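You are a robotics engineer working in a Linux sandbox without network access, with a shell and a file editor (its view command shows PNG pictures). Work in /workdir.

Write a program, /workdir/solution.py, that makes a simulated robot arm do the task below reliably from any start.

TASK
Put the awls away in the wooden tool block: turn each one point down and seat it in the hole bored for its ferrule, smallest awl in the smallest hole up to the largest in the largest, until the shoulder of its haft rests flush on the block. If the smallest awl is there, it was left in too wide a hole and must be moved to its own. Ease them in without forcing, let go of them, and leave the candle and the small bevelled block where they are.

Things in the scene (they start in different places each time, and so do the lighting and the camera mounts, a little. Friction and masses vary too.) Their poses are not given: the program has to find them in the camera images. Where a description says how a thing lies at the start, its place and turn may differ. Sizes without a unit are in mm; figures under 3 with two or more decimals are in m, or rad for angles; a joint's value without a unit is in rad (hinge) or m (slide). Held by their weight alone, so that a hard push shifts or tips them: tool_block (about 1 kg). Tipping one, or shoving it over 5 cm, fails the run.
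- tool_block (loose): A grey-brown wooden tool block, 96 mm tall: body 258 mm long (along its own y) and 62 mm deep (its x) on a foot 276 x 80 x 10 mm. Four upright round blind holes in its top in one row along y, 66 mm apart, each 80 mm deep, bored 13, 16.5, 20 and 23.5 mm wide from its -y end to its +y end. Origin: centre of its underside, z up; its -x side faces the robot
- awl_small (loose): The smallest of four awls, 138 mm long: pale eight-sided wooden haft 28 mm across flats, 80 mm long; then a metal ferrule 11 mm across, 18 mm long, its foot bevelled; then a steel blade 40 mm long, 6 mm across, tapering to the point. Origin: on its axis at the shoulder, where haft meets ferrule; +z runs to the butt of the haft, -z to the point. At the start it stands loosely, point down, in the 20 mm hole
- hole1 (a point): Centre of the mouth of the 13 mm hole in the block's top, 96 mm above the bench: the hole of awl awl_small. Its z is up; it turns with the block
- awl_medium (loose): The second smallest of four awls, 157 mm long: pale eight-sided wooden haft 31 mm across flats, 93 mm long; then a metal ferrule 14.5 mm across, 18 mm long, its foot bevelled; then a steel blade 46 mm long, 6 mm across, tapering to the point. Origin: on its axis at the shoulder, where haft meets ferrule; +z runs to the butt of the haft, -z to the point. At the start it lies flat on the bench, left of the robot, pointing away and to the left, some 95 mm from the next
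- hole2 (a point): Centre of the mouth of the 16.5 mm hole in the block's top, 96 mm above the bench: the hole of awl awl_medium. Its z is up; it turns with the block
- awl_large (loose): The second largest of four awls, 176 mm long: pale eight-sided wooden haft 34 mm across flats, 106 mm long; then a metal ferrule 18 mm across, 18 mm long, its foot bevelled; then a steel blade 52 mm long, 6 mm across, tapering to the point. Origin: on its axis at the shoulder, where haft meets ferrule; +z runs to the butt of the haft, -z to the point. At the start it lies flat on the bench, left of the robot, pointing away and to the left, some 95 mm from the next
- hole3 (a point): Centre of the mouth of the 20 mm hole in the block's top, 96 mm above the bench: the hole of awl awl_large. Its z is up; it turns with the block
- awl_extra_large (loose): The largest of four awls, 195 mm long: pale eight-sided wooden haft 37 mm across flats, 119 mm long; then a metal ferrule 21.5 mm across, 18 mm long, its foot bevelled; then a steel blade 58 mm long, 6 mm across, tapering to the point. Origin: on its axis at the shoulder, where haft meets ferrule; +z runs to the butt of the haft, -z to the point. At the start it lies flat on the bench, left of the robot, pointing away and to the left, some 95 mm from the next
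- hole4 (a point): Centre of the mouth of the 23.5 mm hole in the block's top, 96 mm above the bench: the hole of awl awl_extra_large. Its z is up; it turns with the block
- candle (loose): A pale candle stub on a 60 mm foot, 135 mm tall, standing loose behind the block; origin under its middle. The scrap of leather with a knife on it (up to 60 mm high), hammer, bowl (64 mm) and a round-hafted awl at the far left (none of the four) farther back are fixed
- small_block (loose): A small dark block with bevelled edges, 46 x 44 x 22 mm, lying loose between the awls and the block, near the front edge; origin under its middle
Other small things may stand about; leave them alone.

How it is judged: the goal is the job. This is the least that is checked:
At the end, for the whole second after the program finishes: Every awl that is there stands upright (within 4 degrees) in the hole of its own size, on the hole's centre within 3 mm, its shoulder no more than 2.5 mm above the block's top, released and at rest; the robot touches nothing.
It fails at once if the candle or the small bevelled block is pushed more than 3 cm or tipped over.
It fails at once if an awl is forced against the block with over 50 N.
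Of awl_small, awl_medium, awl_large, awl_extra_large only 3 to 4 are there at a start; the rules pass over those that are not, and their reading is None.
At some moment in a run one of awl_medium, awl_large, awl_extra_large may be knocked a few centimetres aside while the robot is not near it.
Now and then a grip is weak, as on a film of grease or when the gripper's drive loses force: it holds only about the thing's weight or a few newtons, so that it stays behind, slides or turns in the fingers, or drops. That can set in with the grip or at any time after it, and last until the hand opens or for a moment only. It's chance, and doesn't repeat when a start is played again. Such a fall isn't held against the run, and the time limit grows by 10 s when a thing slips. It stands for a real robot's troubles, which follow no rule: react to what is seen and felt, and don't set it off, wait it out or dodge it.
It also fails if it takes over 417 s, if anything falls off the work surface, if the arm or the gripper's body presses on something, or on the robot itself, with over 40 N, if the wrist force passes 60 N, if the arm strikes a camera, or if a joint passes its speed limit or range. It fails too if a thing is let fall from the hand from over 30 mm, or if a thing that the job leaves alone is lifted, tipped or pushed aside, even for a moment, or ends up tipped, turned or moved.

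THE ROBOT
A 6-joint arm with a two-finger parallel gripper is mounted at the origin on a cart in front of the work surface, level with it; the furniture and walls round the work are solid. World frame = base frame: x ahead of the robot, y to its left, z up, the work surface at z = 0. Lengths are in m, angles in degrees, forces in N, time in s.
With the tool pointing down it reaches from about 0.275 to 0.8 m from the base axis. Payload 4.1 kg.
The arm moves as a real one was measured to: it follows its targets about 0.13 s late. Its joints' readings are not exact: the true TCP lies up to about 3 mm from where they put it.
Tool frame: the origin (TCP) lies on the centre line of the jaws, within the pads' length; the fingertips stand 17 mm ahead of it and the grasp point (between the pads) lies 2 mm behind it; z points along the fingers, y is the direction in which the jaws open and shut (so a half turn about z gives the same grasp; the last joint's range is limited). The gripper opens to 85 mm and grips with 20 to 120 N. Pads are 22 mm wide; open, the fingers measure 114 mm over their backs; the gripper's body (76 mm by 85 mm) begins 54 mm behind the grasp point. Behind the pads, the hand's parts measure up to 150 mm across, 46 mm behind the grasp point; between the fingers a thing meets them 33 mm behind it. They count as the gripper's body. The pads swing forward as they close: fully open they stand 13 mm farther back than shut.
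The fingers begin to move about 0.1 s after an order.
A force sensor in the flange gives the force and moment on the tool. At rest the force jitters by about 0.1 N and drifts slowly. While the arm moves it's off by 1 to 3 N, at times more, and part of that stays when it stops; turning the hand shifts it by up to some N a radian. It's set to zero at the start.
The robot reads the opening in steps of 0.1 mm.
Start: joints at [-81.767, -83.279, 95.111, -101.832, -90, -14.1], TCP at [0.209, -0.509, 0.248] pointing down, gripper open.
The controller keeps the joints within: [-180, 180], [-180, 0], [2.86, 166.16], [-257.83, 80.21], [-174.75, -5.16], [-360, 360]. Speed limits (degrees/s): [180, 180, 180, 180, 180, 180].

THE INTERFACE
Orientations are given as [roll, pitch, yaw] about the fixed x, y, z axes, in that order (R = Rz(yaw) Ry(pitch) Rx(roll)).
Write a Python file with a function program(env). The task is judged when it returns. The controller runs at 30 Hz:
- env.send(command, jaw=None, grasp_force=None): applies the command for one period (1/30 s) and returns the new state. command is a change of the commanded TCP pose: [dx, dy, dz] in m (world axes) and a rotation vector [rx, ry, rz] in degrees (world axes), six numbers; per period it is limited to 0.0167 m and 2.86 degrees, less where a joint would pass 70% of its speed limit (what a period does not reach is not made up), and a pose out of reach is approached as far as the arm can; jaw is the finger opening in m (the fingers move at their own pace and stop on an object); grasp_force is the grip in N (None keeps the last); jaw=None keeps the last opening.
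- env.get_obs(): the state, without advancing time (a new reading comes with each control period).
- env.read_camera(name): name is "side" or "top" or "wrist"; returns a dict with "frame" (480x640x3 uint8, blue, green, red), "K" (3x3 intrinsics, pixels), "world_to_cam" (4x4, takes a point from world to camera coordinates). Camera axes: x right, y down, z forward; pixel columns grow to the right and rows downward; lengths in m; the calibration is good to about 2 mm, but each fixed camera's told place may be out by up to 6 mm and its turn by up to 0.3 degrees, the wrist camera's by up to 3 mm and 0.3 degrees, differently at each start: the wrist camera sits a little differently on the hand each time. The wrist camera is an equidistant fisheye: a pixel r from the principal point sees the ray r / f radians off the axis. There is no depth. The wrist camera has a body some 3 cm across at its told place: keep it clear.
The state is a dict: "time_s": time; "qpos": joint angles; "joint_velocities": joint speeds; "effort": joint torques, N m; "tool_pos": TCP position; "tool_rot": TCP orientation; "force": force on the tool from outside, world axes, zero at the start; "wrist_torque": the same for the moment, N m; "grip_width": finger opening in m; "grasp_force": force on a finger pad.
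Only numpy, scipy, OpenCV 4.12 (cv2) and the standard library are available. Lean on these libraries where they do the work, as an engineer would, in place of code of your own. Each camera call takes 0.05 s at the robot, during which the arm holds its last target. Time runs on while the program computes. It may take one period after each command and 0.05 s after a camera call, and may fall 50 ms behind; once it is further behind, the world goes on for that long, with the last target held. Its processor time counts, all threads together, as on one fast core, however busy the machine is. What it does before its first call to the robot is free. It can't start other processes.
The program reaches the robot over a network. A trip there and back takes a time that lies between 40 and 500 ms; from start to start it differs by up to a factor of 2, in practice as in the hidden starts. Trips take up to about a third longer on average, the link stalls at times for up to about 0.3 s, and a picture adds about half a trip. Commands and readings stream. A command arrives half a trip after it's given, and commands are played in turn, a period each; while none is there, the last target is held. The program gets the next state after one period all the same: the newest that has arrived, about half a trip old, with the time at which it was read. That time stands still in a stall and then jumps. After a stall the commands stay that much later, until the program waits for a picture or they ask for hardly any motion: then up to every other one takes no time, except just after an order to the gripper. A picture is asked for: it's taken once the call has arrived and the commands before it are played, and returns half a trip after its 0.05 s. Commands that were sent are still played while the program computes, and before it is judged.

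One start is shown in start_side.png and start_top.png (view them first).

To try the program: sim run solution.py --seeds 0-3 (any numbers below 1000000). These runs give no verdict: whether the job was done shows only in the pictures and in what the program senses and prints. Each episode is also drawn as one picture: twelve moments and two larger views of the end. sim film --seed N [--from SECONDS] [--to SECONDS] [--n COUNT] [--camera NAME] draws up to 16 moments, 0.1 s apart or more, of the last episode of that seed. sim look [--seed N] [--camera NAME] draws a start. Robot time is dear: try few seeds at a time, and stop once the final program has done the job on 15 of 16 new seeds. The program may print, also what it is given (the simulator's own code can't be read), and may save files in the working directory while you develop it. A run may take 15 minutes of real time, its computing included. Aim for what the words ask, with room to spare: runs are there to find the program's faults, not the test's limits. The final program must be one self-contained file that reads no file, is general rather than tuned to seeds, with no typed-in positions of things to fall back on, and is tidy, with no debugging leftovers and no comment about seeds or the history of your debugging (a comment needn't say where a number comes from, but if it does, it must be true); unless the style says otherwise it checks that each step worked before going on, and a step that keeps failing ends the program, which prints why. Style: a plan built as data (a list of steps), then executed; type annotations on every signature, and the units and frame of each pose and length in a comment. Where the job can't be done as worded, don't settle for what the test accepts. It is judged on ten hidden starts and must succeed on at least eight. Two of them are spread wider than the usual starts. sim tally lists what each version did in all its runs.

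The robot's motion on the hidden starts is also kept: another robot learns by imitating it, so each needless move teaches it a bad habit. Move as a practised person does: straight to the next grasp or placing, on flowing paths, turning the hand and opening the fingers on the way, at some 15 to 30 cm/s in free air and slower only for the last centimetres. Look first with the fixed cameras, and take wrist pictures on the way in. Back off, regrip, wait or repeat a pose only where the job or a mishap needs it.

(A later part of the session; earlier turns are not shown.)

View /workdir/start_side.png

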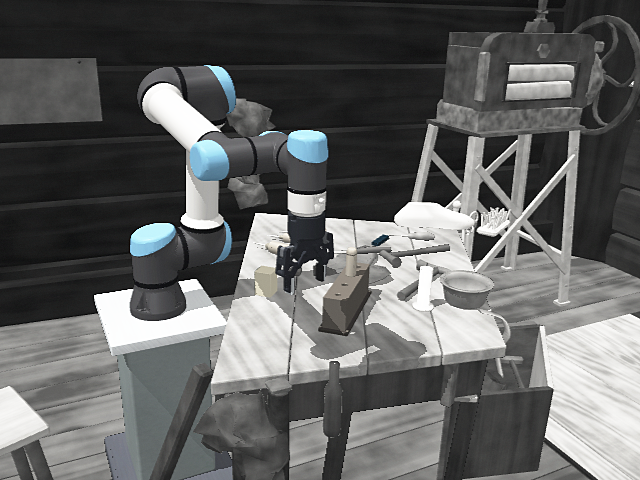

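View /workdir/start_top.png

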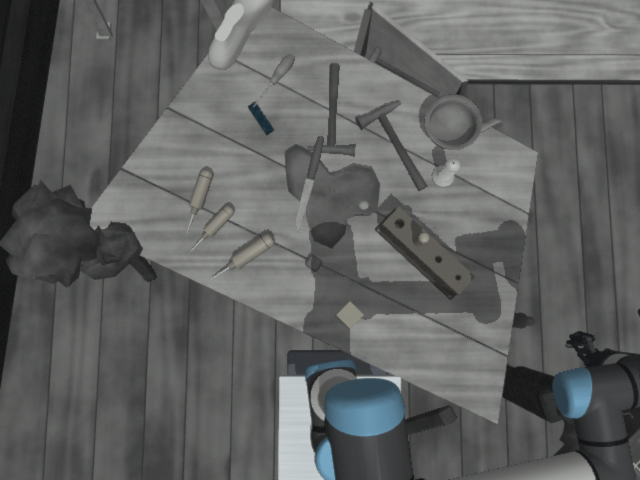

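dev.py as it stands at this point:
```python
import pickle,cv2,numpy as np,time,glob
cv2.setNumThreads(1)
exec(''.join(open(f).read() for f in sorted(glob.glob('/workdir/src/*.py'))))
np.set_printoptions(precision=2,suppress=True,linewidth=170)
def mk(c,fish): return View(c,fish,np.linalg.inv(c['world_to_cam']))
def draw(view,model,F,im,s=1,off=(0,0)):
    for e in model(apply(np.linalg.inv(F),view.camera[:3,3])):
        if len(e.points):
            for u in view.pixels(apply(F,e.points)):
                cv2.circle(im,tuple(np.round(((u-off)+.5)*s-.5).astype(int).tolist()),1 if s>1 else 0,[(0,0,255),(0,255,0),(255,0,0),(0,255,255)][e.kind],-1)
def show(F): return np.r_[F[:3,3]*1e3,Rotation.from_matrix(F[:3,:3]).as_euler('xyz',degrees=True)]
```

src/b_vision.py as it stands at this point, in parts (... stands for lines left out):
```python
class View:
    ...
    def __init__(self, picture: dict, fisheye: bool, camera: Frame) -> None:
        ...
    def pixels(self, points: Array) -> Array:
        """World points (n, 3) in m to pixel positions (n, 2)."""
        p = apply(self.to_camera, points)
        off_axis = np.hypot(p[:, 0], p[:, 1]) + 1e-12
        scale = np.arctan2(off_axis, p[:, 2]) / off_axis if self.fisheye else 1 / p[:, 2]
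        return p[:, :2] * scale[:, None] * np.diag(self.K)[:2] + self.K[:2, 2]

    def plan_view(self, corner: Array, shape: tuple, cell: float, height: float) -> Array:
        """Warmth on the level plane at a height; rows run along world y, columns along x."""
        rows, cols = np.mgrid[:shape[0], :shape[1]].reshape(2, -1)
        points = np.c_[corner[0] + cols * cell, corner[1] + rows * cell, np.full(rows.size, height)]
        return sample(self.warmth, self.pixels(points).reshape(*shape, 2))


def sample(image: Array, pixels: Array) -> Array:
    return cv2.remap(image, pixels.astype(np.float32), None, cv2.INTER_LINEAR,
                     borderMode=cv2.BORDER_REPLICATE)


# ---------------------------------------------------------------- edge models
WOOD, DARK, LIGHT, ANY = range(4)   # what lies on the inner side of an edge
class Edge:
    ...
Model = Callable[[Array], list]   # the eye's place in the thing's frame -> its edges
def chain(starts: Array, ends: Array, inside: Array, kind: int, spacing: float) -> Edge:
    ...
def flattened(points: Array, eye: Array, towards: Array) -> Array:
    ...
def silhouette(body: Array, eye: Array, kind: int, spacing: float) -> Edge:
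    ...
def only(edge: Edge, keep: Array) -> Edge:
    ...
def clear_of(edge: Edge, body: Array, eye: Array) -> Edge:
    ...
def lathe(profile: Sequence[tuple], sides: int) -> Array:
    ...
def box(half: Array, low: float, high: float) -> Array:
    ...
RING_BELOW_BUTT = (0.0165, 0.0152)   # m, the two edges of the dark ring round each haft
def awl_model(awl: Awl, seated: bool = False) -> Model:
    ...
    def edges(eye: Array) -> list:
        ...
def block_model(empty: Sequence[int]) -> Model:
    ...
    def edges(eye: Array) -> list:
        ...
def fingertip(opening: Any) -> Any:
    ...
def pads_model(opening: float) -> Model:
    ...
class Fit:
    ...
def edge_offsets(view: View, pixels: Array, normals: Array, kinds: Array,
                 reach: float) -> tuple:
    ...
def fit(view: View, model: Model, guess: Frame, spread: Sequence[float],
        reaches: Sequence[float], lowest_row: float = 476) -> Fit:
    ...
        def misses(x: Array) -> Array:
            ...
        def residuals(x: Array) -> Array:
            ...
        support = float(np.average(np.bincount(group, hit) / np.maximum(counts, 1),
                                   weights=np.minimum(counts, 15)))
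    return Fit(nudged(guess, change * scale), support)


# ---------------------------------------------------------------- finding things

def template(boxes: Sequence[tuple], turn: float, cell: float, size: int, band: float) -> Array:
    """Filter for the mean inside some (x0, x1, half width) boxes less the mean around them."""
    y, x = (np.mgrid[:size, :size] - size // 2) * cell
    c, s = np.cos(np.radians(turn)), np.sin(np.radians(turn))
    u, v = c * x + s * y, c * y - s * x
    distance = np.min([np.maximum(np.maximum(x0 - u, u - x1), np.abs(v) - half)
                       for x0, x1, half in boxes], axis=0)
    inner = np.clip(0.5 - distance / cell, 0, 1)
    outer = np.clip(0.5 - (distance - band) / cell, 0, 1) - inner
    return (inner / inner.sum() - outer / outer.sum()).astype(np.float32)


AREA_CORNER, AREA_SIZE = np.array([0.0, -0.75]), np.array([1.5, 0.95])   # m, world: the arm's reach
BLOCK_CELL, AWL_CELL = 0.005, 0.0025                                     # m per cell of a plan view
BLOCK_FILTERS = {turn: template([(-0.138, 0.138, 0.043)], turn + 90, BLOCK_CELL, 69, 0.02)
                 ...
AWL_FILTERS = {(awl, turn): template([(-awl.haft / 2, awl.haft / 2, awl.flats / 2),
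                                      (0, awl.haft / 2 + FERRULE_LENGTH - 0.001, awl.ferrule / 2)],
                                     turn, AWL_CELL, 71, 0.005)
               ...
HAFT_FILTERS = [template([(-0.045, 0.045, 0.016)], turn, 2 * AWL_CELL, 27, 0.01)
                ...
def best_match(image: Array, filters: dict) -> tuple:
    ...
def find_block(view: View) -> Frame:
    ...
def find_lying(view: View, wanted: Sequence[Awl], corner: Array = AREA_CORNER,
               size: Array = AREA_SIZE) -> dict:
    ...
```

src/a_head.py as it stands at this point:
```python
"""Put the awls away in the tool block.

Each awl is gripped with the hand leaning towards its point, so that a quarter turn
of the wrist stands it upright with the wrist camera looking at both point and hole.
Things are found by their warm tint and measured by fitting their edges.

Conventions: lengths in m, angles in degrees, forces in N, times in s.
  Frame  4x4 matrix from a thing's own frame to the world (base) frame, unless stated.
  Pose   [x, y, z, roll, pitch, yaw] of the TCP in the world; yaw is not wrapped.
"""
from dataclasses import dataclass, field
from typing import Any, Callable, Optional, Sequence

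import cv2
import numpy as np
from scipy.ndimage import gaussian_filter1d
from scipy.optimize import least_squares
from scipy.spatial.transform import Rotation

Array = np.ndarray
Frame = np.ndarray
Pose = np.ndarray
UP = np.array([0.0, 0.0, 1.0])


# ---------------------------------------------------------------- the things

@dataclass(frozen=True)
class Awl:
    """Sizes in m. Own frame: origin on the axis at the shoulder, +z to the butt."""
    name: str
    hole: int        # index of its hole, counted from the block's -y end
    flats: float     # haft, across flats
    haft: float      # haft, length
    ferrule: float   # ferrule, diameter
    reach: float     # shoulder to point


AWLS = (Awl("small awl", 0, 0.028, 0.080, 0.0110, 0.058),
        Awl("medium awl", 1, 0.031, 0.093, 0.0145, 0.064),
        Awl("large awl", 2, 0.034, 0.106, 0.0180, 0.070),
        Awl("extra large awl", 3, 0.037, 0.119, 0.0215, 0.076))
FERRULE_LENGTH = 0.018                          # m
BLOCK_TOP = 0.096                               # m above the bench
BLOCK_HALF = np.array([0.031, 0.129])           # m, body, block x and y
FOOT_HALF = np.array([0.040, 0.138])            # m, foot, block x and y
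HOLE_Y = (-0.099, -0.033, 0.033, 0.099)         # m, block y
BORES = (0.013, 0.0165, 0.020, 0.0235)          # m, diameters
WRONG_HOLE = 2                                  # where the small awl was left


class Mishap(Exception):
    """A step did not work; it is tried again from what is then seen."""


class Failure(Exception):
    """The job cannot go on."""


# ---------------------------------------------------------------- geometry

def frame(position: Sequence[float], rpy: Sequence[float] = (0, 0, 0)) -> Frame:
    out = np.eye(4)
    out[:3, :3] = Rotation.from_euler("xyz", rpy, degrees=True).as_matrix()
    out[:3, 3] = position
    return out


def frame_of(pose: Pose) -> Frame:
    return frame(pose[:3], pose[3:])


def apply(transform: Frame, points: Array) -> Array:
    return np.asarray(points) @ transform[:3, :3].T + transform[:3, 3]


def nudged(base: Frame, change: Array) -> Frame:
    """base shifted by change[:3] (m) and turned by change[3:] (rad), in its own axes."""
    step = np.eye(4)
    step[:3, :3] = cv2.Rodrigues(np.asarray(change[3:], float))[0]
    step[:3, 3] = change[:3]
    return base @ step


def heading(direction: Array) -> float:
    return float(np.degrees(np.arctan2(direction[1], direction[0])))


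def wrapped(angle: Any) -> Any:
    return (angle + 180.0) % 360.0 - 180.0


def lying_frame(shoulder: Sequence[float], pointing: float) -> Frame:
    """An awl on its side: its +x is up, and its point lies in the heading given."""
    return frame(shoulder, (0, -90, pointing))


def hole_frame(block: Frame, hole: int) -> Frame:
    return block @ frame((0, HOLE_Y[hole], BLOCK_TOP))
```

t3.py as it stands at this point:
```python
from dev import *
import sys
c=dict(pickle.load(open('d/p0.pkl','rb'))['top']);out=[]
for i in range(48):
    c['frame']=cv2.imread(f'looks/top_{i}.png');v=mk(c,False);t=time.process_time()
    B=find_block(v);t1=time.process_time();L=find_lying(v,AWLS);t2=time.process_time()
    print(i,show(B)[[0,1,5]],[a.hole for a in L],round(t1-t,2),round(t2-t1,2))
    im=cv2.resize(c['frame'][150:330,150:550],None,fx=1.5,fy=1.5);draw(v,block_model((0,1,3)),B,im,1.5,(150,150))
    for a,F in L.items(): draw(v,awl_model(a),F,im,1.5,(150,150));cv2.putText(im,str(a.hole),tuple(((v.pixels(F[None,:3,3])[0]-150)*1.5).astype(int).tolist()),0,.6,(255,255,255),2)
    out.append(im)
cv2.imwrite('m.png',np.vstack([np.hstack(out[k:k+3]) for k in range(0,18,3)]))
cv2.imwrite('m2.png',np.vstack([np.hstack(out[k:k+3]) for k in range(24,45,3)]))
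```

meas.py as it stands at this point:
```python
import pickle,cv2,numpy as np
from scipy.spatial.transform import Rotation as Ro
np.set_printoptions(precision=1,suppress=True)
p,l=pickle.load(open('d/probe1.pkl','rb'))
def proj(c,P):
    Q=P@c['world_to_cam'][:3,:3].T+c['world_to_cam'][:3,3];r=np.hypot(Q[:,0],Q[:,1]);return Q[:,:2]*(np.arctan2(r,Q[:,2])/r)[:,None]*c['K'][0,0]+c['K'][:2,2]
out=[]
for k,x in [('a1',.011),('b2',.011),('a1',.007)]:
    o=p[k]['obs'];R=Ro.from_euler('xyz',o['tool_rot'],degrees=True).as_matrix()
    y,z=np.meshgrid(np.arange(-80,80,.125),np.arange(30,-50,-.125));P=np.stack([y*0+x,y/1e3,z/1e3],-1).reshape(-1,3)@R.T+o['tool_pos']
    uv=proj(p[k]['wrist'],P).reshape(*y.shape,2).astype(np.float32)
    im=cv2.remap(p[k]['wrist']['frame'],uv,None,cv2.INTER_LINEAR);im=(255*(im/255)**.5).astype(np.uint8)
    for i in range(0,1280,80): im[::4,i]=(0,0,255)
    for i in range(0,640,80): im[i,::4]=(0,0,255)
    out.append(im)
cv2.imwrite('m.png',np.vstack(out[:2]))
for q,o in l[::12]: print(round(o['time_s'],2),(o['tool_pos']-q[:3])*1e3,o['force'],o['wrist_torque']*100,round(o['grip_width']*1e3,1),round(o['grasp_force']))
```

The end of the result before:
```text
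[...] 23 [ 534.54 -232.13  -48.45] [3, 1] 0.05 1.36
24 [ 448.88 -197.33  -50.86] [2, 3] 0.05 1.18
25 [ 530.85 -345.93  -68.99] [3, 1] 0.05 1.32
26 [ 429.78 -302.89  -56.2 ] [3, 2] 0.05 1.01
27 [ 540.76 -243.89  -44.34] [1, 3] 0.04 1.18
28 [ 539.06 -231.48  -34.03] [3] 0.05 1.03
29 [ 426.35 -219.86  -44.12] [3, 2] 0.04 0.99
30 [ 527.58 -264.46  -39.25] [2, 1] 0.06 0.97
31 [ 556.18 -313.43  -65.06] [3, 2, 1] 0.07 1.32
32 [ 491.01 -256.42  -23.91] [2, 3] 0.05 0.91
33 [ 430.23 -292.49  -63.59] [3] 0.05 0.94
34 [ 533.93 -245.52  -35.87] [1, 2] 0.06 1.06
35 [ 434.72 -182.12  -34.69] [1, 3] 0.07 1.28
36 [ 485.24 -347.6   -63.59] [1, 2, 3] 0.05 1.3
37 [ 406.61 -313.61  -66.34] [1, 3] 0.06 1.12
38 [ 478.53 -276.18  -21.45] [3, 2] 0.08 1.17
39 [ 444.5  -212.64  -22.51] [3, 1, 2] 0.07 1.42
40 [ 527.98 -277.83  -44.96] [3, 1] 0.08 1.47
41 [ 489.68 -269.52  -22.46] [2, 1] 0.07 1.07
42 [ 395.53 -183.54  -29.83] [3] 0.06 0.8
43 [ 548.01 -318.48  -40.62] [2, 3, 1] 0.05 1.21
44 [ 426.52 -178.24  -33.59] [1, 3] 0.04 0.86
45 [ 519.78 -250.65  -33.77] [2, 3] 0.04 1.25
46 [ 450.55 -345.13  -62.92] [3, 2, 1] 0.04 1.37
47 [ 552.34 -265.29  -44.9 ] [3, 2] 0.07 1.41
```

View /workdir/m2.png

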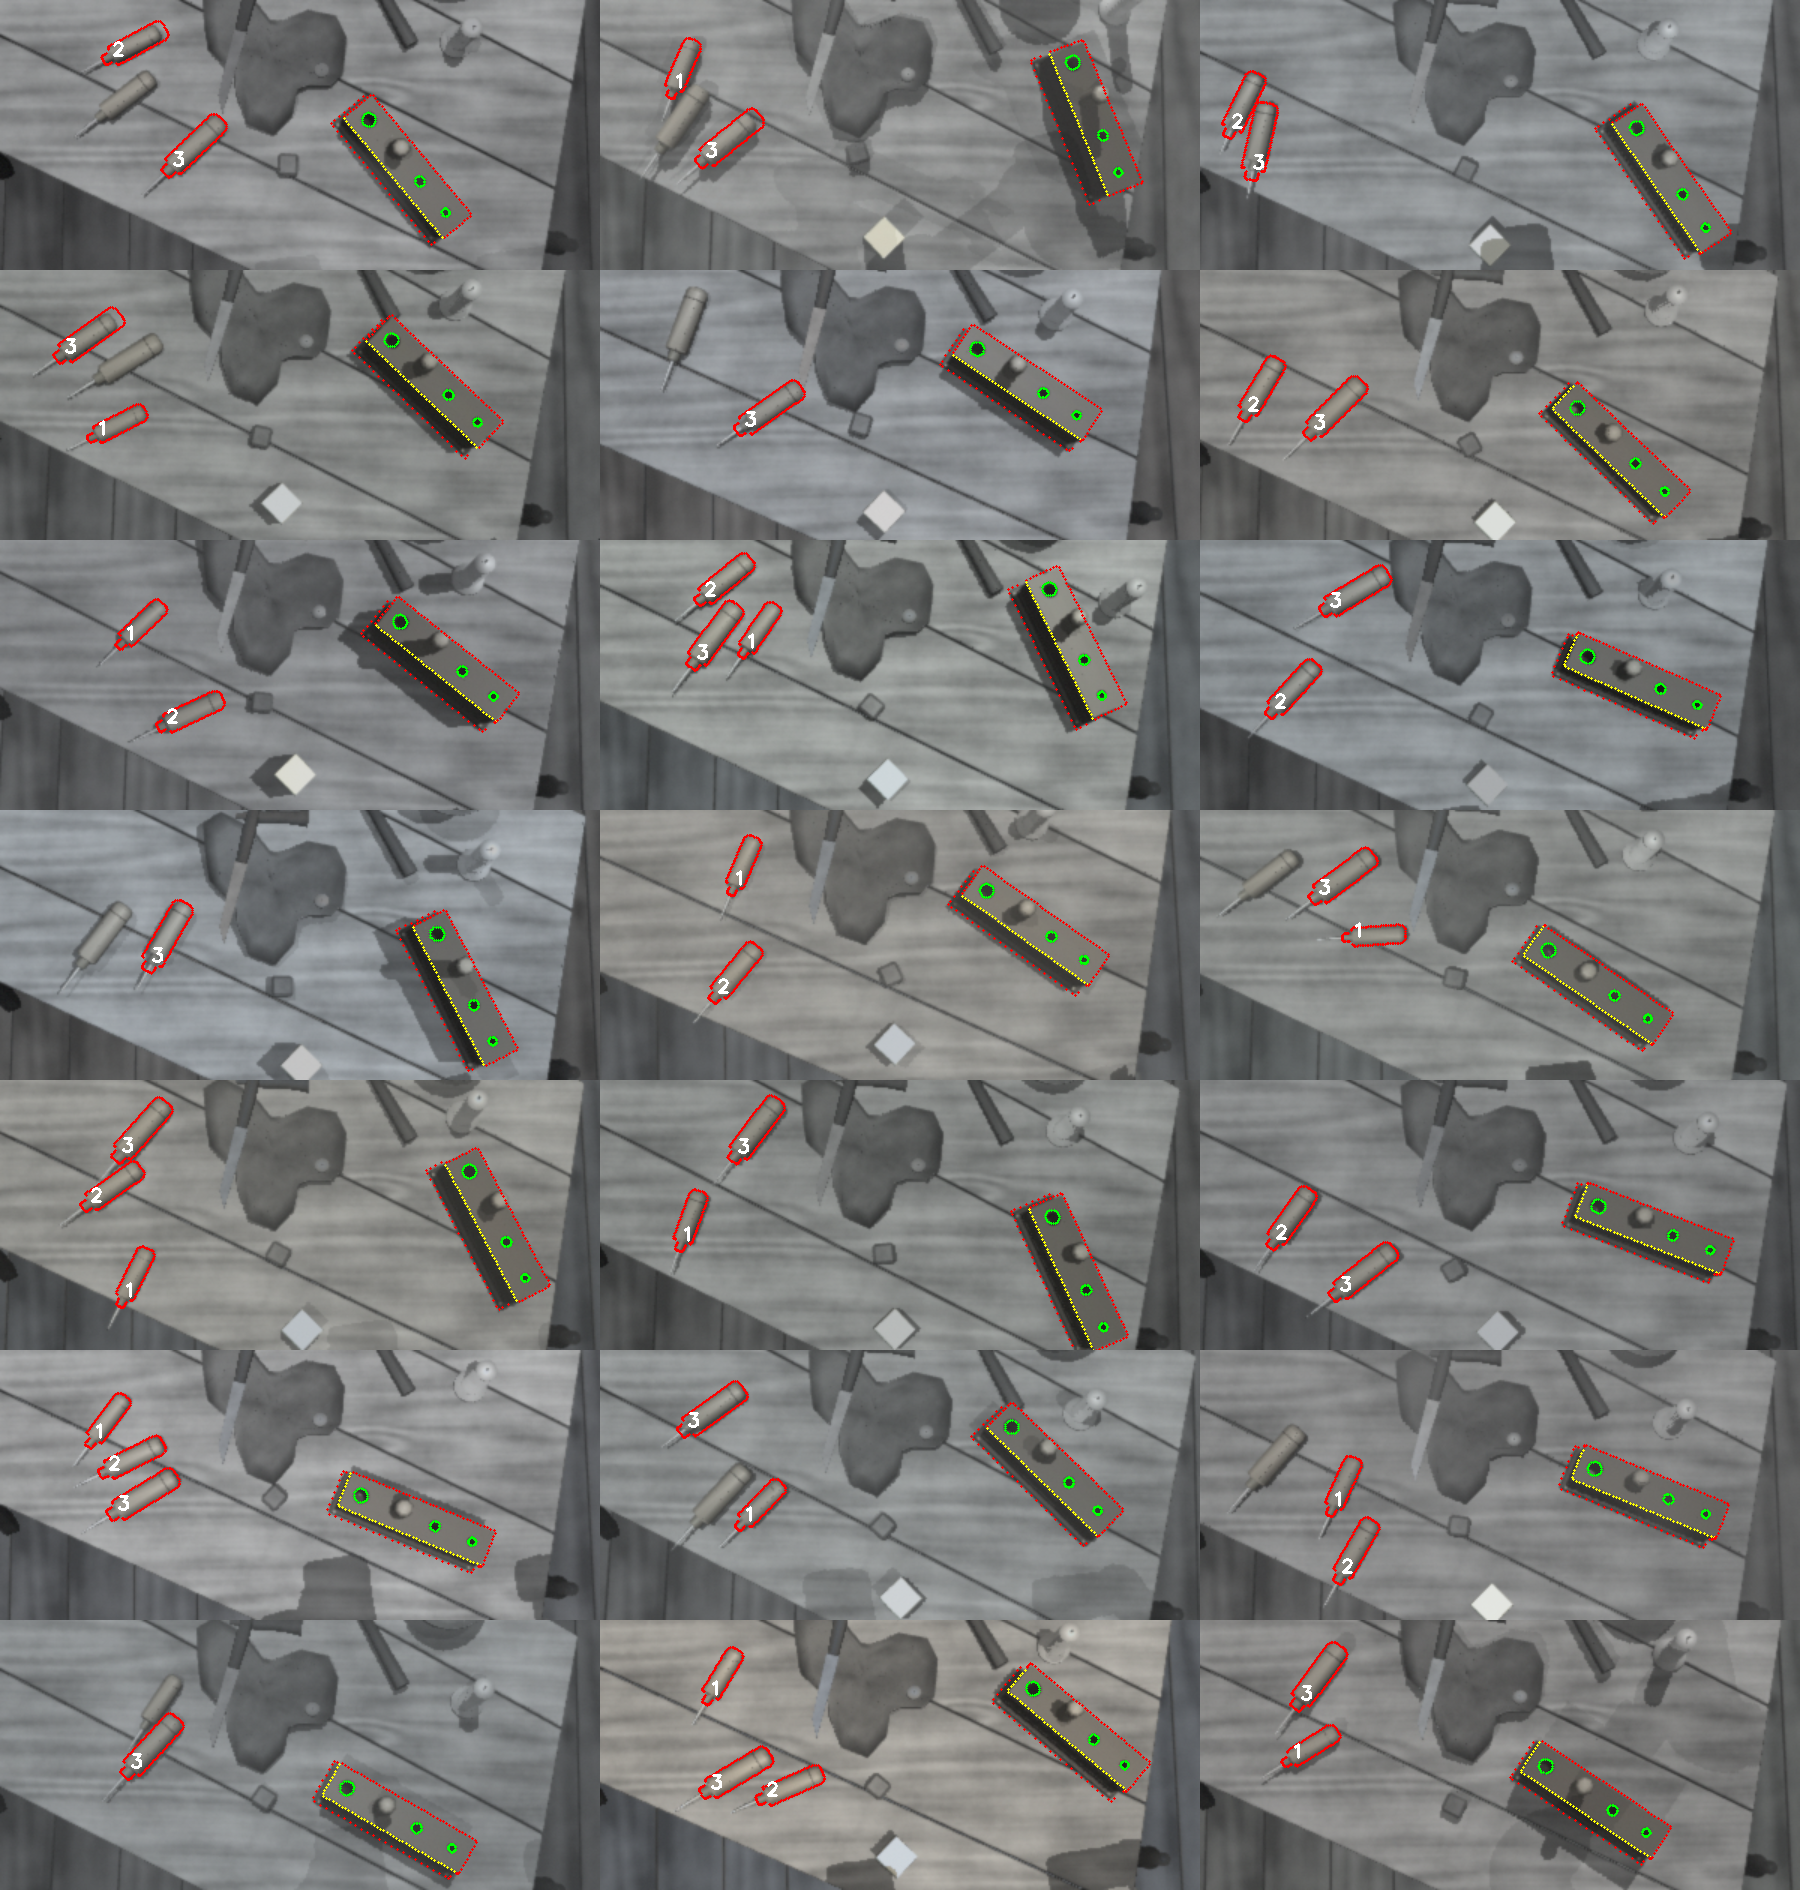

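```bash
cd /workdir; python3 - <<'E'
s=open('src/b_vision.py').read()
a=s.index('    def plan_view');b=s.index('def sample(')
s=s[:a]+'''    def plan_view(self, corner: Frame, shape: tuple, cell: float) -> Array:
        """Warmth on a frame's xy plane, from its origin; rows run along y, columns along x."""
        rows, cols = np.mgrid[:shape[0], :shape[1]].reshape(2, -1) * cell
        points = apply(corner, np.c_[cols, rows, np.zeros(rows.size)])
        return sample(self.warmth, self.pixels(points).reshape(*shape, 2))


'''+s[b:]
s=s[:s.index('def template(')]+'''def template(boxes: Sequence[tuple], turn: float, cell: float, shape: tuple, band: float) -> Array:
    """Filter for the mean inside some (x0, x1, half width) boxes less the mean around them."""
    y, x = (np.mgrid[:shape[0], :shape[1]] - np.array(shape)[:, None, None] // 2) * cell
    c, s = np.cos(np.radians(turn)), np.sin(np.radians(turn))
    u, v = c * x + s * y, c * y - s * x
    distance = np.min([np.maximum(np.maximum(x0 - u, u - x1), np.abs(v) - half)
                       for x0, x1, half in boxes], axis=0)
    inner = np.clip(0.5 - distance / cell, 0, 1)
    outer = np.clip(0.5 - (distance - band) / cell, 0, 1) - inner
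    return (inner / inner.sum() - outer / outer.sum()).astype(np.float32)


COARSE, FINE = 0.005, 0.002                         # m per cell of a plan view
REACH_CORNER, REACH_CELLS = (0.0, -0.75), (300, 180)   # m, world: all that is within reach
BLOCK_FILTERS = {yaw: template([(-0.138, 0.138, 0.043)], yaw + 90, COARSE, (69, 69), 0.02)
                 for yaw in range(-90, 90, 5)}
HAFT_FILTERS = {turn: template([(-0.05, 0.05, 0.016)], turn, COARSE, (29, 29), 0.01)
                for turn in range(0, 180, 10)}
AWL_FILTERS = {(awl, flip): template([(-awl.haft / 2 + 0.006, awl.haft / 2, awl.flats / 2),
                                      (-awl.haft / 2, 0, 0.35 * awl.flats),
                                      (0, awl.haft / 2 + FERRULE_LENGTH - 0.001, awl.ferrule / 2)],
                                     flip, FINE, (27, 87), 0.006)
               for awl in AWLS for flip in (0, 180)}


def best_match(image: Array, kernel: Array) -> tuple:
    """The filter's best answer and the (column, row) of its centre there."""
    _, score, _, corner = cv2.minMaxLoc(cv2.matchTemplate(image, kernel, cv2.TM_CCORR))
    return score, np.array(corner) + np.array(kernel.shape[::-1]) // 2


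def find_block(view: View) -> Frame:
    plan = np.clip(view.plan_view(frame((*REACH_CORNER, 0.05)), REACH_CELLS, COARSE) / 0.1, 0, 1)
    score, cell, yaw = max(((*best_match(plan, kernel), yaw) for yaw, kernel in BLOCK_FILTERS.items()),
                           key=lambda match: match[0])
    place = REACH_CORNER + cell * COARSE
    if abs(wrapped(yaw - heading(place))) > 90:   # its -x side faces the robot
        yaw += 180
    found = fit(view, block_model((0, 1, 3)), frame((*place, 0), (0, 0, yaw)),
                (0.02, 0.02, 1e-4, 0.01, 0.01, 5), (6, 4, 2, 2))
    if score < 0.3 or found.support < 0.4:
        raise Failure("the tool block is not to be seen")
    return found.frame


def haft_spots(view: View, corner: Sequence[float], cells: tuple) -> list:
    """Places (m, world) and headings of what may be hafts, in an area from a corner."""
    plan = np.maximum(view.plan_view(frame((*corner, 0.017)), cells, COARSE), 0)
    # Take away all that is broader than two hafts: the block, a warmly lit floor.
    plan = cv2.morphologyEx(cv2.blur(plan, (2, 2)), cv2.MORPH_TOPHAT,
                            cv2.getStructuringElement(cv2.MORPH_ELLIPSE, (15, 15)))
    plan = np.clip(plan / 0.12, 0, 1)
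    answers = np.array([cv2.filter2D(plan, -1, kernel) for kernel in HAFT_FILTERS.values()])
    likely, spots = answers.max(axis=0), []
    while len(spots) < 7 and likely.max() > 0.35:
        col, row = cv2.minMaxLoc(likely)[3]
        turn = list(HAFT_FILTERS)[answers[:, row, col].argmax()]
        cv2.ellipse(likely, (col, row), (12, 4), turn, 0, 360, 0, -1)
        spots.append((np.array(corner) + (np.array([col, row]) - 0.5) * COARSE, turn))
    return spots


def size_up(view: View, place: Array, turn: float) -> dict:
    """For each awl, how well it matches a haft spot, and its frame if it is the one."""
    best = {awl: (0.0, np.eye(4)) for awl in AWLS}
    for angle in turn + np.arange(-8, 9, 4):
        corner = frame((*place, 0.017), (0, 0, angle)) @ frame((-58 * FINE, -17 * FINE, 0))
        patch = view.plan_view(corner, (35, 117), FINE)
        patch = np.clip(patch / max(float(np.median(patch[13:22, 43:74])), 0.08), 0, 1)
        for (awl, flip), kernel in AWL_FILTERS.items():
            score, cell = best_match(patch, kernel)
            if score > best[awl][0]:
                middle = apply(corner, (*(cell * FINE), awl.flats / 2 - 0.017))
                best[awl] = score, lying_frame(middle, angle + flip) @ frame((0, 0, -awl.haft / 2))
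    return best


def find_lying(view: View, wanted: Sequence[Awl], corner: Sequence[float] = REACH_CORNER,
               cells: tuple = REACH_CELLS) -> dict:
    """Frames of those wanted awls that lie on the bench, in an area from a corner (m, world)."""
    matches = [size_up(view, *spot) for spot in haft_spots(view, corner, cells)]
    kept, middles = [], []
    for match in sorted(matches, key=lambda m: -max(score for score, _ in m.values())):
        awl = max(match, key=lambda a: match[a][0])
        middle = apply(match[awl][1], UP * awl.haft / 2)
        if match[awl][0] > 0.6 and all(np.linalg.norm(middle - m) > 0.026 for m in middles):
            kept.append(match)
            middles.append(middle)
    scores = np.array([[match[awl][0] for awl in wanted] for match in kept]).reshape(len(kept), len(wanted))
    reaches = (8, 4, 2) if view.fisheye else (2, 1.5)
    return {wanted[j]: fit(view, awl_model(wanted[j]), kept[i][wanted[j]][1],
                           (1e-4, 0.005, 0.005, 5, 0.01, 0.01), reaches).frame
            for i, j in zip(*linear_sum_assignment(scores, maximize=True)) if scores[i, j] > 0.55}

'''
open('src/b_vision.py','w').write(s)
s=open('src/a_head.py').read().replace('import least_squares','import least_squares, linear_sum_assignment');open('src/a_head.py','w').write(s)
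s=open('t3.py').read().replace("    im=cv2.resize","    print('    ',[np.array([x[0] for x in size_up(v,*sp).values()]) for sp in haft_spots(v,REACH_CORNER,REACH_CELLS)])\n    im=cv2.resize");open('t3.py','w').write(s)
E
python3 t3.py
cat > t4.py <<'E'
from dev import *
p,l=pickle.load(open('d/probe1.pkl','rb'));out=[]
B0=find_block(mk(p['b1']['top'],False)) if 0 else frame((.4956,-.2495,0),(0,0,-35.6))
A=AWLS[3];L0=find_lying(mk(p['b1']['top'],False),AWLS)[A];print(show(L0))
for k in p:
    v=mk(p[k]['wrist'],True);o=p[k]['obs'];T=frame(o['tool_pos'],o['tool_rot']);im=cv2.resize(p[k]['wrist']['frame'],None,fx=2,fy=2)
    t=time.process_time();m=pads_model(o['grip_width']);f=fit(v,m,T,(.003,.003,.003,.01,.01,.01),(9,5,2,2));draw(v,m,f.frame,im,2)
    print(k,'pads',show(np.linalg.inv(T)@f.frame)[:3],round(f.support,2),round(time.process_time()-t,3))
    if k[0] in 'bh':
        t=time.process_time();m=block_model((0,1,3));f=fit(v,m,B0,(.01,.01,.003,.4,.4,1.5),(20,10,5,2,2),290);draw(v,m,f.frame,im,2);print('   block',show(f.frame),round(f.support,2),round(time.process_time()-t,3))
        m=awl_model(AWLS[0],True);g=fit(v,m,hole_frame(f.frame,2),(.004,.004,.0005,1,1,20),(12,6,3,2,2));draw(v,m,g.frame,im,2);print('   small',show(np.linalg.inv(hole_frame(f.frame,2))@g.frame),round(g.support,2))
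    if k in('a1','a2','a3'):
        t=time.process_time();m=awl_model(A);f=fit(v,m,L0,(.003,.01,.01,3,.4,.4),(25,12,6,3,2));draw(v,m,f.frame,im,2);print('   awl',show(np.linalg.inv(L0)@f.frame),round(f.support,2),round(time.process_time()-t,3));H=np.linalg.inv(T)@f.frame
        out.append(im[:,400:900]) if k=='a2' else 0
    if k in('a4','a5','h1','h2'):
        m=awl_model(A);f=fit(v,m,T@H,(.003,.003,.003,2,2,1),(12,6,3,2,2),290);draw(v,m,f.frame,im,2);print('   held',show(np.linalg.inv(T@H)@f.frame),round(f.support,2))
    if k in('h1','b2'): out.append(im[:,350:1000])
cv2.imwrite('m.png',np.hstack(out))
E
python3 t4.py
```

View /workdir/m.png

```text
0 [ 495.61 -249.54  -35.61] [2, 3] 0.12 0.17
     [array([0.45, 0.5 , 0.71, 0.75]), array([0.41, 0.45, 0.52, 0.72])]
1 [ 430.6  -203.76  -23.97] [2, 3] 0.05 0.11
     [array([0.46, 0.56, 0.75, 0.74]), array([0.41, 0.44, 0.5 , 0.68])]
2 [ 549.25 -319.22  -40.64] [2, 1, 3] 0.05 0.15
     [array([0.48, 0.58, 0.78, 0.73]), array([0.57, 0.76, 0.72, 0.61]), array([0.44, 0.45, 0.54, 0.73])]
3 [ 527.27 -271.38  -37.84] [2, 3, 1] 0.06 0.17
     [array([0.52, 0.73, 0.73, 0.64]), array([0.45, 0.56, 0.78, 0.75]), array([0.43, 0.45, 0.52, 0.74])]
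4 [ 485.76 -276.27  -50.3 ] [2, 3] 0.08 0.15
     [array([0.45, 0.51, 0.71, 0.71]), array([0.43, 0.44, 0.51, 0.68])]
5 [ 476.9  -287.23  -35.78] [3, 2] 0.07 0.16
     [array([0.47, 0.57, 0.78, 0.72]), array([0.43, 0.49, 0.62, 0.79])]
6 [ 480.09 -265.85  -50.85] [1, 2, 3] 0.08 0.21
     [array([0.55, 0.74, 0.7 , 0.6 ]), array([0.46, 0.53, 0.72, 0.69]), array([0.42, 0.47, 0.56, 0.72])]
7 [ 574.63 -332.03  -56.71] [2, 3] 0.07 0.16
     [array([0.53, 0.73, 0.77, 0.66]), array([0.45, 0.56, 0.76, 0.75])]
8 [ 414.73 -130.64  -16.91] [3, 1] 0.07 0.16
     [array([0.56, 0.74, 0.71, 0.61]), array([0.43, 0.47, 0.58, 0.75])]
9 [ 478.65 -242.47  -49.3 ] [1, 2, 3] 0.07 0.18
     [array([0.6 , 0.78, 0.72, 0.61]), array([0.47, 0.57, 0.77, 0.73]), array([0.42, 0.45, 0.53, 0.73])]
10 [ 530.38 -232.82  -45.5 ] [1, 3, 2] 0.07 0.18
     [array([0.55, 0.71, 0.67, 0.57]), array([0.43, 0.51, 0.7 , 0.67]), array([0.38, 0.45, 0.55, 0.71])]
11 [ 444.21 -242.48  -43.27] [2, 1, 3] 0.07 0.18
     [array([0.54, 0.73, 0.74, 0.64]), array([0.46, 0.56, 0.77, 0.75]), array([0.43, 0.43, 0.49, 0.69])]
12 [ 465.89 -192.81  -50.91] [2, 3, 1] 0.07 0.2
     [array([0.54, 0.76, 0.74, 0.64]), array([0.5 , 0.62, 0.81, 0.75]), array([0.43, 0.46, 0.57, 0.78])]
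13 [ 560.65 -247.76  -47.49] [2, 1] 0.07 0.15
     [array([0.47, 0.57, 0.75, 0.71]), array([0.51, 0.69, 0.68, 0.59])]
14 [ 448.05 -190.44  -17.88] [3, 1] 0.07 0.14
     [array([0.56, 0.75, 0.75, 0.63]), array([0.44, 0.52, 0.74, 0.75])]
15 [ 538.18 -258.94  -47.16] [3, 2] 0.07 0.15
     [array([0.45, 0.52, 0.69, 0.68]), array([0.42, 0.47, 0.56, 0.72])]
16 [ 502.77 -307.73  -40.04] [2, 3, 1] 0.07 0.18
     [array([0.53, 0.74, 0.73, 0.63]), array([0.47, 0.58, 0.79, 0.73]), array([0.43, 0.47, 0.56, 0.77])]
17 [ 558.93 -260.97  -43.14] [1, 2] 0.06 0.12
     [array([0.58, 0.71, 0.69, 0.58]), array([0.46, 0.54, 0.7 , 0.69])]
18 [ 444.99 -321.26  -47.6 ] [2, 1, 3] 0.05 0.16
     [array([0.56, 0.76, 0.72, 0.62]), array([0.46, 0.56, 0.77, 0.73]), array([0.42, 0.45, 0.53, 0.74])]
19 [ 528.38 -236.98  -46.26] [1, 2] 0.07 0.15
     [array([0.55, 0.72, 0.66, 0.56]), array([0.44, 0.52, 0.71, 0.66])]
20 [ 449.81 -187.38  -48.5 ] [2, 1, 3] 0.08 0.2
     [array([0.6 , 0.75, 0.71, 0.6 ]), array([0.45, 0.54, 0.76, 0.74]), array([0.42, 0.46, 0.53, 0.72])]
21 [ 458.13 -299.36  -46.58] [3, 2] 0.05 0.12
     [array([0.46, 0.56, 0.72, 0.67]), array([0.42, 0.48, 0.59, 0.74])]
22 [ 385.88 -252.17  -40.94] [2, 1, 3] 0.05 0.14
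     [array([0.6 , 0.77, 0.71, 0.6 ]), array([0.47, 0.58, 0.79, 0.73]), array([0.42, 0.44, 0.54, 0.76])]
23 [ 534.54 -232.13  -48.45] [2, 1] 0.05 0.1
     [array([0.52, 0.73, 0.72, 0.61]), array([0.48, 0.55, 0.76, 0.73])]
24 [ 448.88 -197.33  -50.86] [3, 2, 1] 0.06 0.15
     [array([0.53, 0.73, 0.74, 0.64]), array([0.48, 0.56, 0.76, 0.74]), array([0.44, 0.47, 0.59, 0.76])]
25 [ 530.85 -345.93  -68.99] [2, 1] 0.05 0.12
     [array([0.52, 0.68, 0.67, 0.58]), array([0.47, 0.53, 0.7 , 0.69])]
26 [ 429.78 -302.89  -56.2 ] [2, 1] 0.07 0.14
     [array([0.52, 0.72, 0.72, 0.62]), array([0.45, 0.52, 0.75, 0.71])]
27 [ 540.76 -243.89  -44.34] [3, 1, 2] 0.05 0.14
     [array([0.58, 0.75, 0.71, 0.6 ]), array([0.44, 0.51, 0.74, 0.73]), array([0.41, 0.45, 0.55, 0.75])]
28 [ 539.06 -231.48  -34.03] [2, 3] 0.05 0.11
     [array([0.45, 0.54, 0.75, 0.74]), array([0.42, 0.42, 0.49, 0.65])]
29 [ 426.35 -219.86  -44.12] [3, 2] 0.05 0.11
     [array([0.44, 0.51, 0.74, 0.73]), array([0.42, 0.46, 0.59, 0.78])]
30 [ 527.58 -264.46  -39.25] [2, 1] 0.05 0.11
     [array([0.48, 0.61, 0.8 , 0.73]), array([0.56, 0.74, 0.71, 0.6 ])]
31 [ 556.18 -313.43  -65.06] [1, 2, 3] 0.04 0.13
     [array([0.58, 0.78, 0.74, 0.62]), array([0.45, 0.53, 0.76, 0.74]), array([0.42, 0.46, 0.55, 0.75])]
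32 [ 491.01 -256.42  -23.91] [2, 3] 0.05 0.11
     [array([0.46, 0.56, 0.79, 0.76]), array([0.42, 0.46, 0.54, 0.75])]
33 [ 430.23 -292.49  -63.59] [2, 3] 0.05 0.12
     [array([0.44, 0.55, 0.77, 0.75]), array([0.42, 0.45, 0.53, 0.75])]
34 [ 533.93 -245.52  -35.87] [2, 1] 0.05 0.1
     [array([0.54, 0.7 , 0.67, 0.57]), array([0.46, 0.55, 0.71, 0.67])]
35 [ 434.72 -182.12  -34.69] [1, 3, 2] 0.05 0.13
     [array([0.58, 0.72, 0.66, 0.55]), array([0.44, 0.49, 0.67, 0.65]), array([0.4 , 0.46, 0.53, 0.69])]
36 [ 485.24 -347.6   -63.59] [1, 2, 3] 0.07 0.17
     [array([0.59, 0.77, 0.71, 0.59]), array([0.48, 0.56, 0.74, 0.69]), array([0.42, 0.47, 0.56, 0.72])]
37 [ 406.61 -313.61  -66.34] [3, 1] 0.06 0.14
     [array([0.54, 0.73, 0.72, 0.62]), array([0.42, 0.45, 0.53, 0.74])]
38 [ 478.53 -276.18  -21.45] [2, 3] 0.05 0.1
     [array([0.47, 0.54, 0.75, 0.71]), array([0.43, 0.49, 0.59, 0.74])]
39 [ 444.5  -212.64  -22.51] [2, 3, 1] 0.05 0.14
     [array([0.54, 0.76, 0.74, 0.63]), array([0.48, 0.59, 0.78, 0.73]), array([0.42, 0.48, 0.6 , 0.77])]
40 [ 527.98 -277.83  -44.96] [1, 2, 3] 0.07 0.17
     [array([0.55, 0.73, 0.71, 0.61]), array([0.44, 0.51, 0.71, 0.72]), array([0.42, 0.45, 0.53, 0.7 ])]
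41 [ 489.68 -269.52  -22.46] [2, 1] 0.05 0.11
     [array([0.48, 0.57, 0.76, 0.72]), array([0.54, 0.73, 0.7 , 0.59])]
42 [ 395.53 -183.54  -29.83] [1] 0.05 0.08
     [array([0.52, 0.64, 0.59, 0.49])]
43 [ 548.01 -318.48  -40.62] [2, 3, 1] 0.06 0.15
     [array([0.56, 0.75, 0.72, 0.62]), array([0.5 , 0.62, 0.81, 0.73]), array([0.42, 0.48, 0.6 , 0.78])]
44 [ 426.52 -178.24  -33.59] [1, 3] 0.05 0.14
     [array([0.55, 0.74, 0.73, 0.62]), array([0.42, 0.45, 0.51, 0.71])]
45 [ 519.78 -250.65  -33.77] [1, 2, 3] 0.05 0.14
     [array([0.52, 0.71, 0.7 , 0.61]), array([0.45, 0.49, 0.69, 0.69]), array([0.42, 0.45, 0.5 , 0.69])]
46 [ 450.55 -345.13  -62.92] [2, 3, 1] 0.08 0.21
     [array([0.53, 0.73, 0.73, 0.63]), array([0.46, 0.57, 0.79, 0.76]), array([0.43, 0.47, 0.59, 0.77])]
47 [ 552.34 -265.29  -44.9 ] [3, 2, 1] 0.07 0.16
     [array([0.51, 0.71, 0.74, 0.64]), array([0.43, 0.49, 0.62, 0.79]), array([0.44, 0.5 , 0.74, 0.75])]
[ 390.33  301.33   18.5   -96.33  -90.   -105.77]
b1 pads [-0.46  1.16 -0.16] 0.86 0.019
   block [ 493.17 -248.29    0.74   -0.41   -0.08  -35.28] 0.97 0.042
   small [-0.58  0.84  0.29  0.2   0.9  14.59] 0.91
b2 pads [-0.44  1.16 -5.72] 1.0 0.023
   block [ 493.32 -247.9     0.96   -0.44   -0.08  -35.34] 0.87 0.049
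   small [-4.    0.28  1.78 -0.08 -0.08  2.29] 0.86
b3 pads [-0.41  1.14  1.88] 0.83 0.025
   block [ 493.34 -248.27    0.94   -0.21   -0.36  -35.05] 0.81 0.043
   small [-0.5   0.84  0.96 -0.42  0.41  8.61] 0.91
a1 pads [-0.5   1.16 -5.41] 0.86 0.024
   awl [-0.76  2.91 -5.03  0.59  0.16  0.22] 0.64 0.055
a2 pads [-0.48  1.2  -5.28] 0.84 0.023
   awl [-0.74  2.77 -5.19  0.55  0.15 -0.08] 0.66 0.052
a3 pads [-0.48  1.2  -5.28] 0.84 0.023
   awl [ 1.68  2.65 -1.79  0.62 -0.86 -0.34] 0.58 0.066
a4 pads [-0.16  1.13 -6.62] 0.85 0.024
   held [-2.21 -2.28 -3.83  0.32  0.69 -0.28] 0.93
a5 pads [-0.36  1.17 -6.1 ] 0.93 0.023
   held [-2.51 -2.28 -3.58  0.35  0.56 -0.09] 0.91
h1 pads [-0.07  1.23 -6.11] 1.0 0.022
   block [ 493.12 -248.72    1.32   -0.46   -0.2   -35.28] 0.93 0.046
   small [ 0.06  0.71  0.19  0.39  0.52 17.29] 0.99
   held [-2.15 -2.33 -4.14  0.44  0.42 -0.31] 0.9
h2 pads [-0.17  1.12 -6.15] 1.0 0.026
   block [ 493.51 -248.71    1.24   -0.43   -0.41  -35.33] 0.84 0.041
   small [ 0.48  0.48  0.25  0.21  0.4  16.26] 1.0
   held [-2.08 -2.19 -4.01  0.37  0.51 -0.78] 0.95
```

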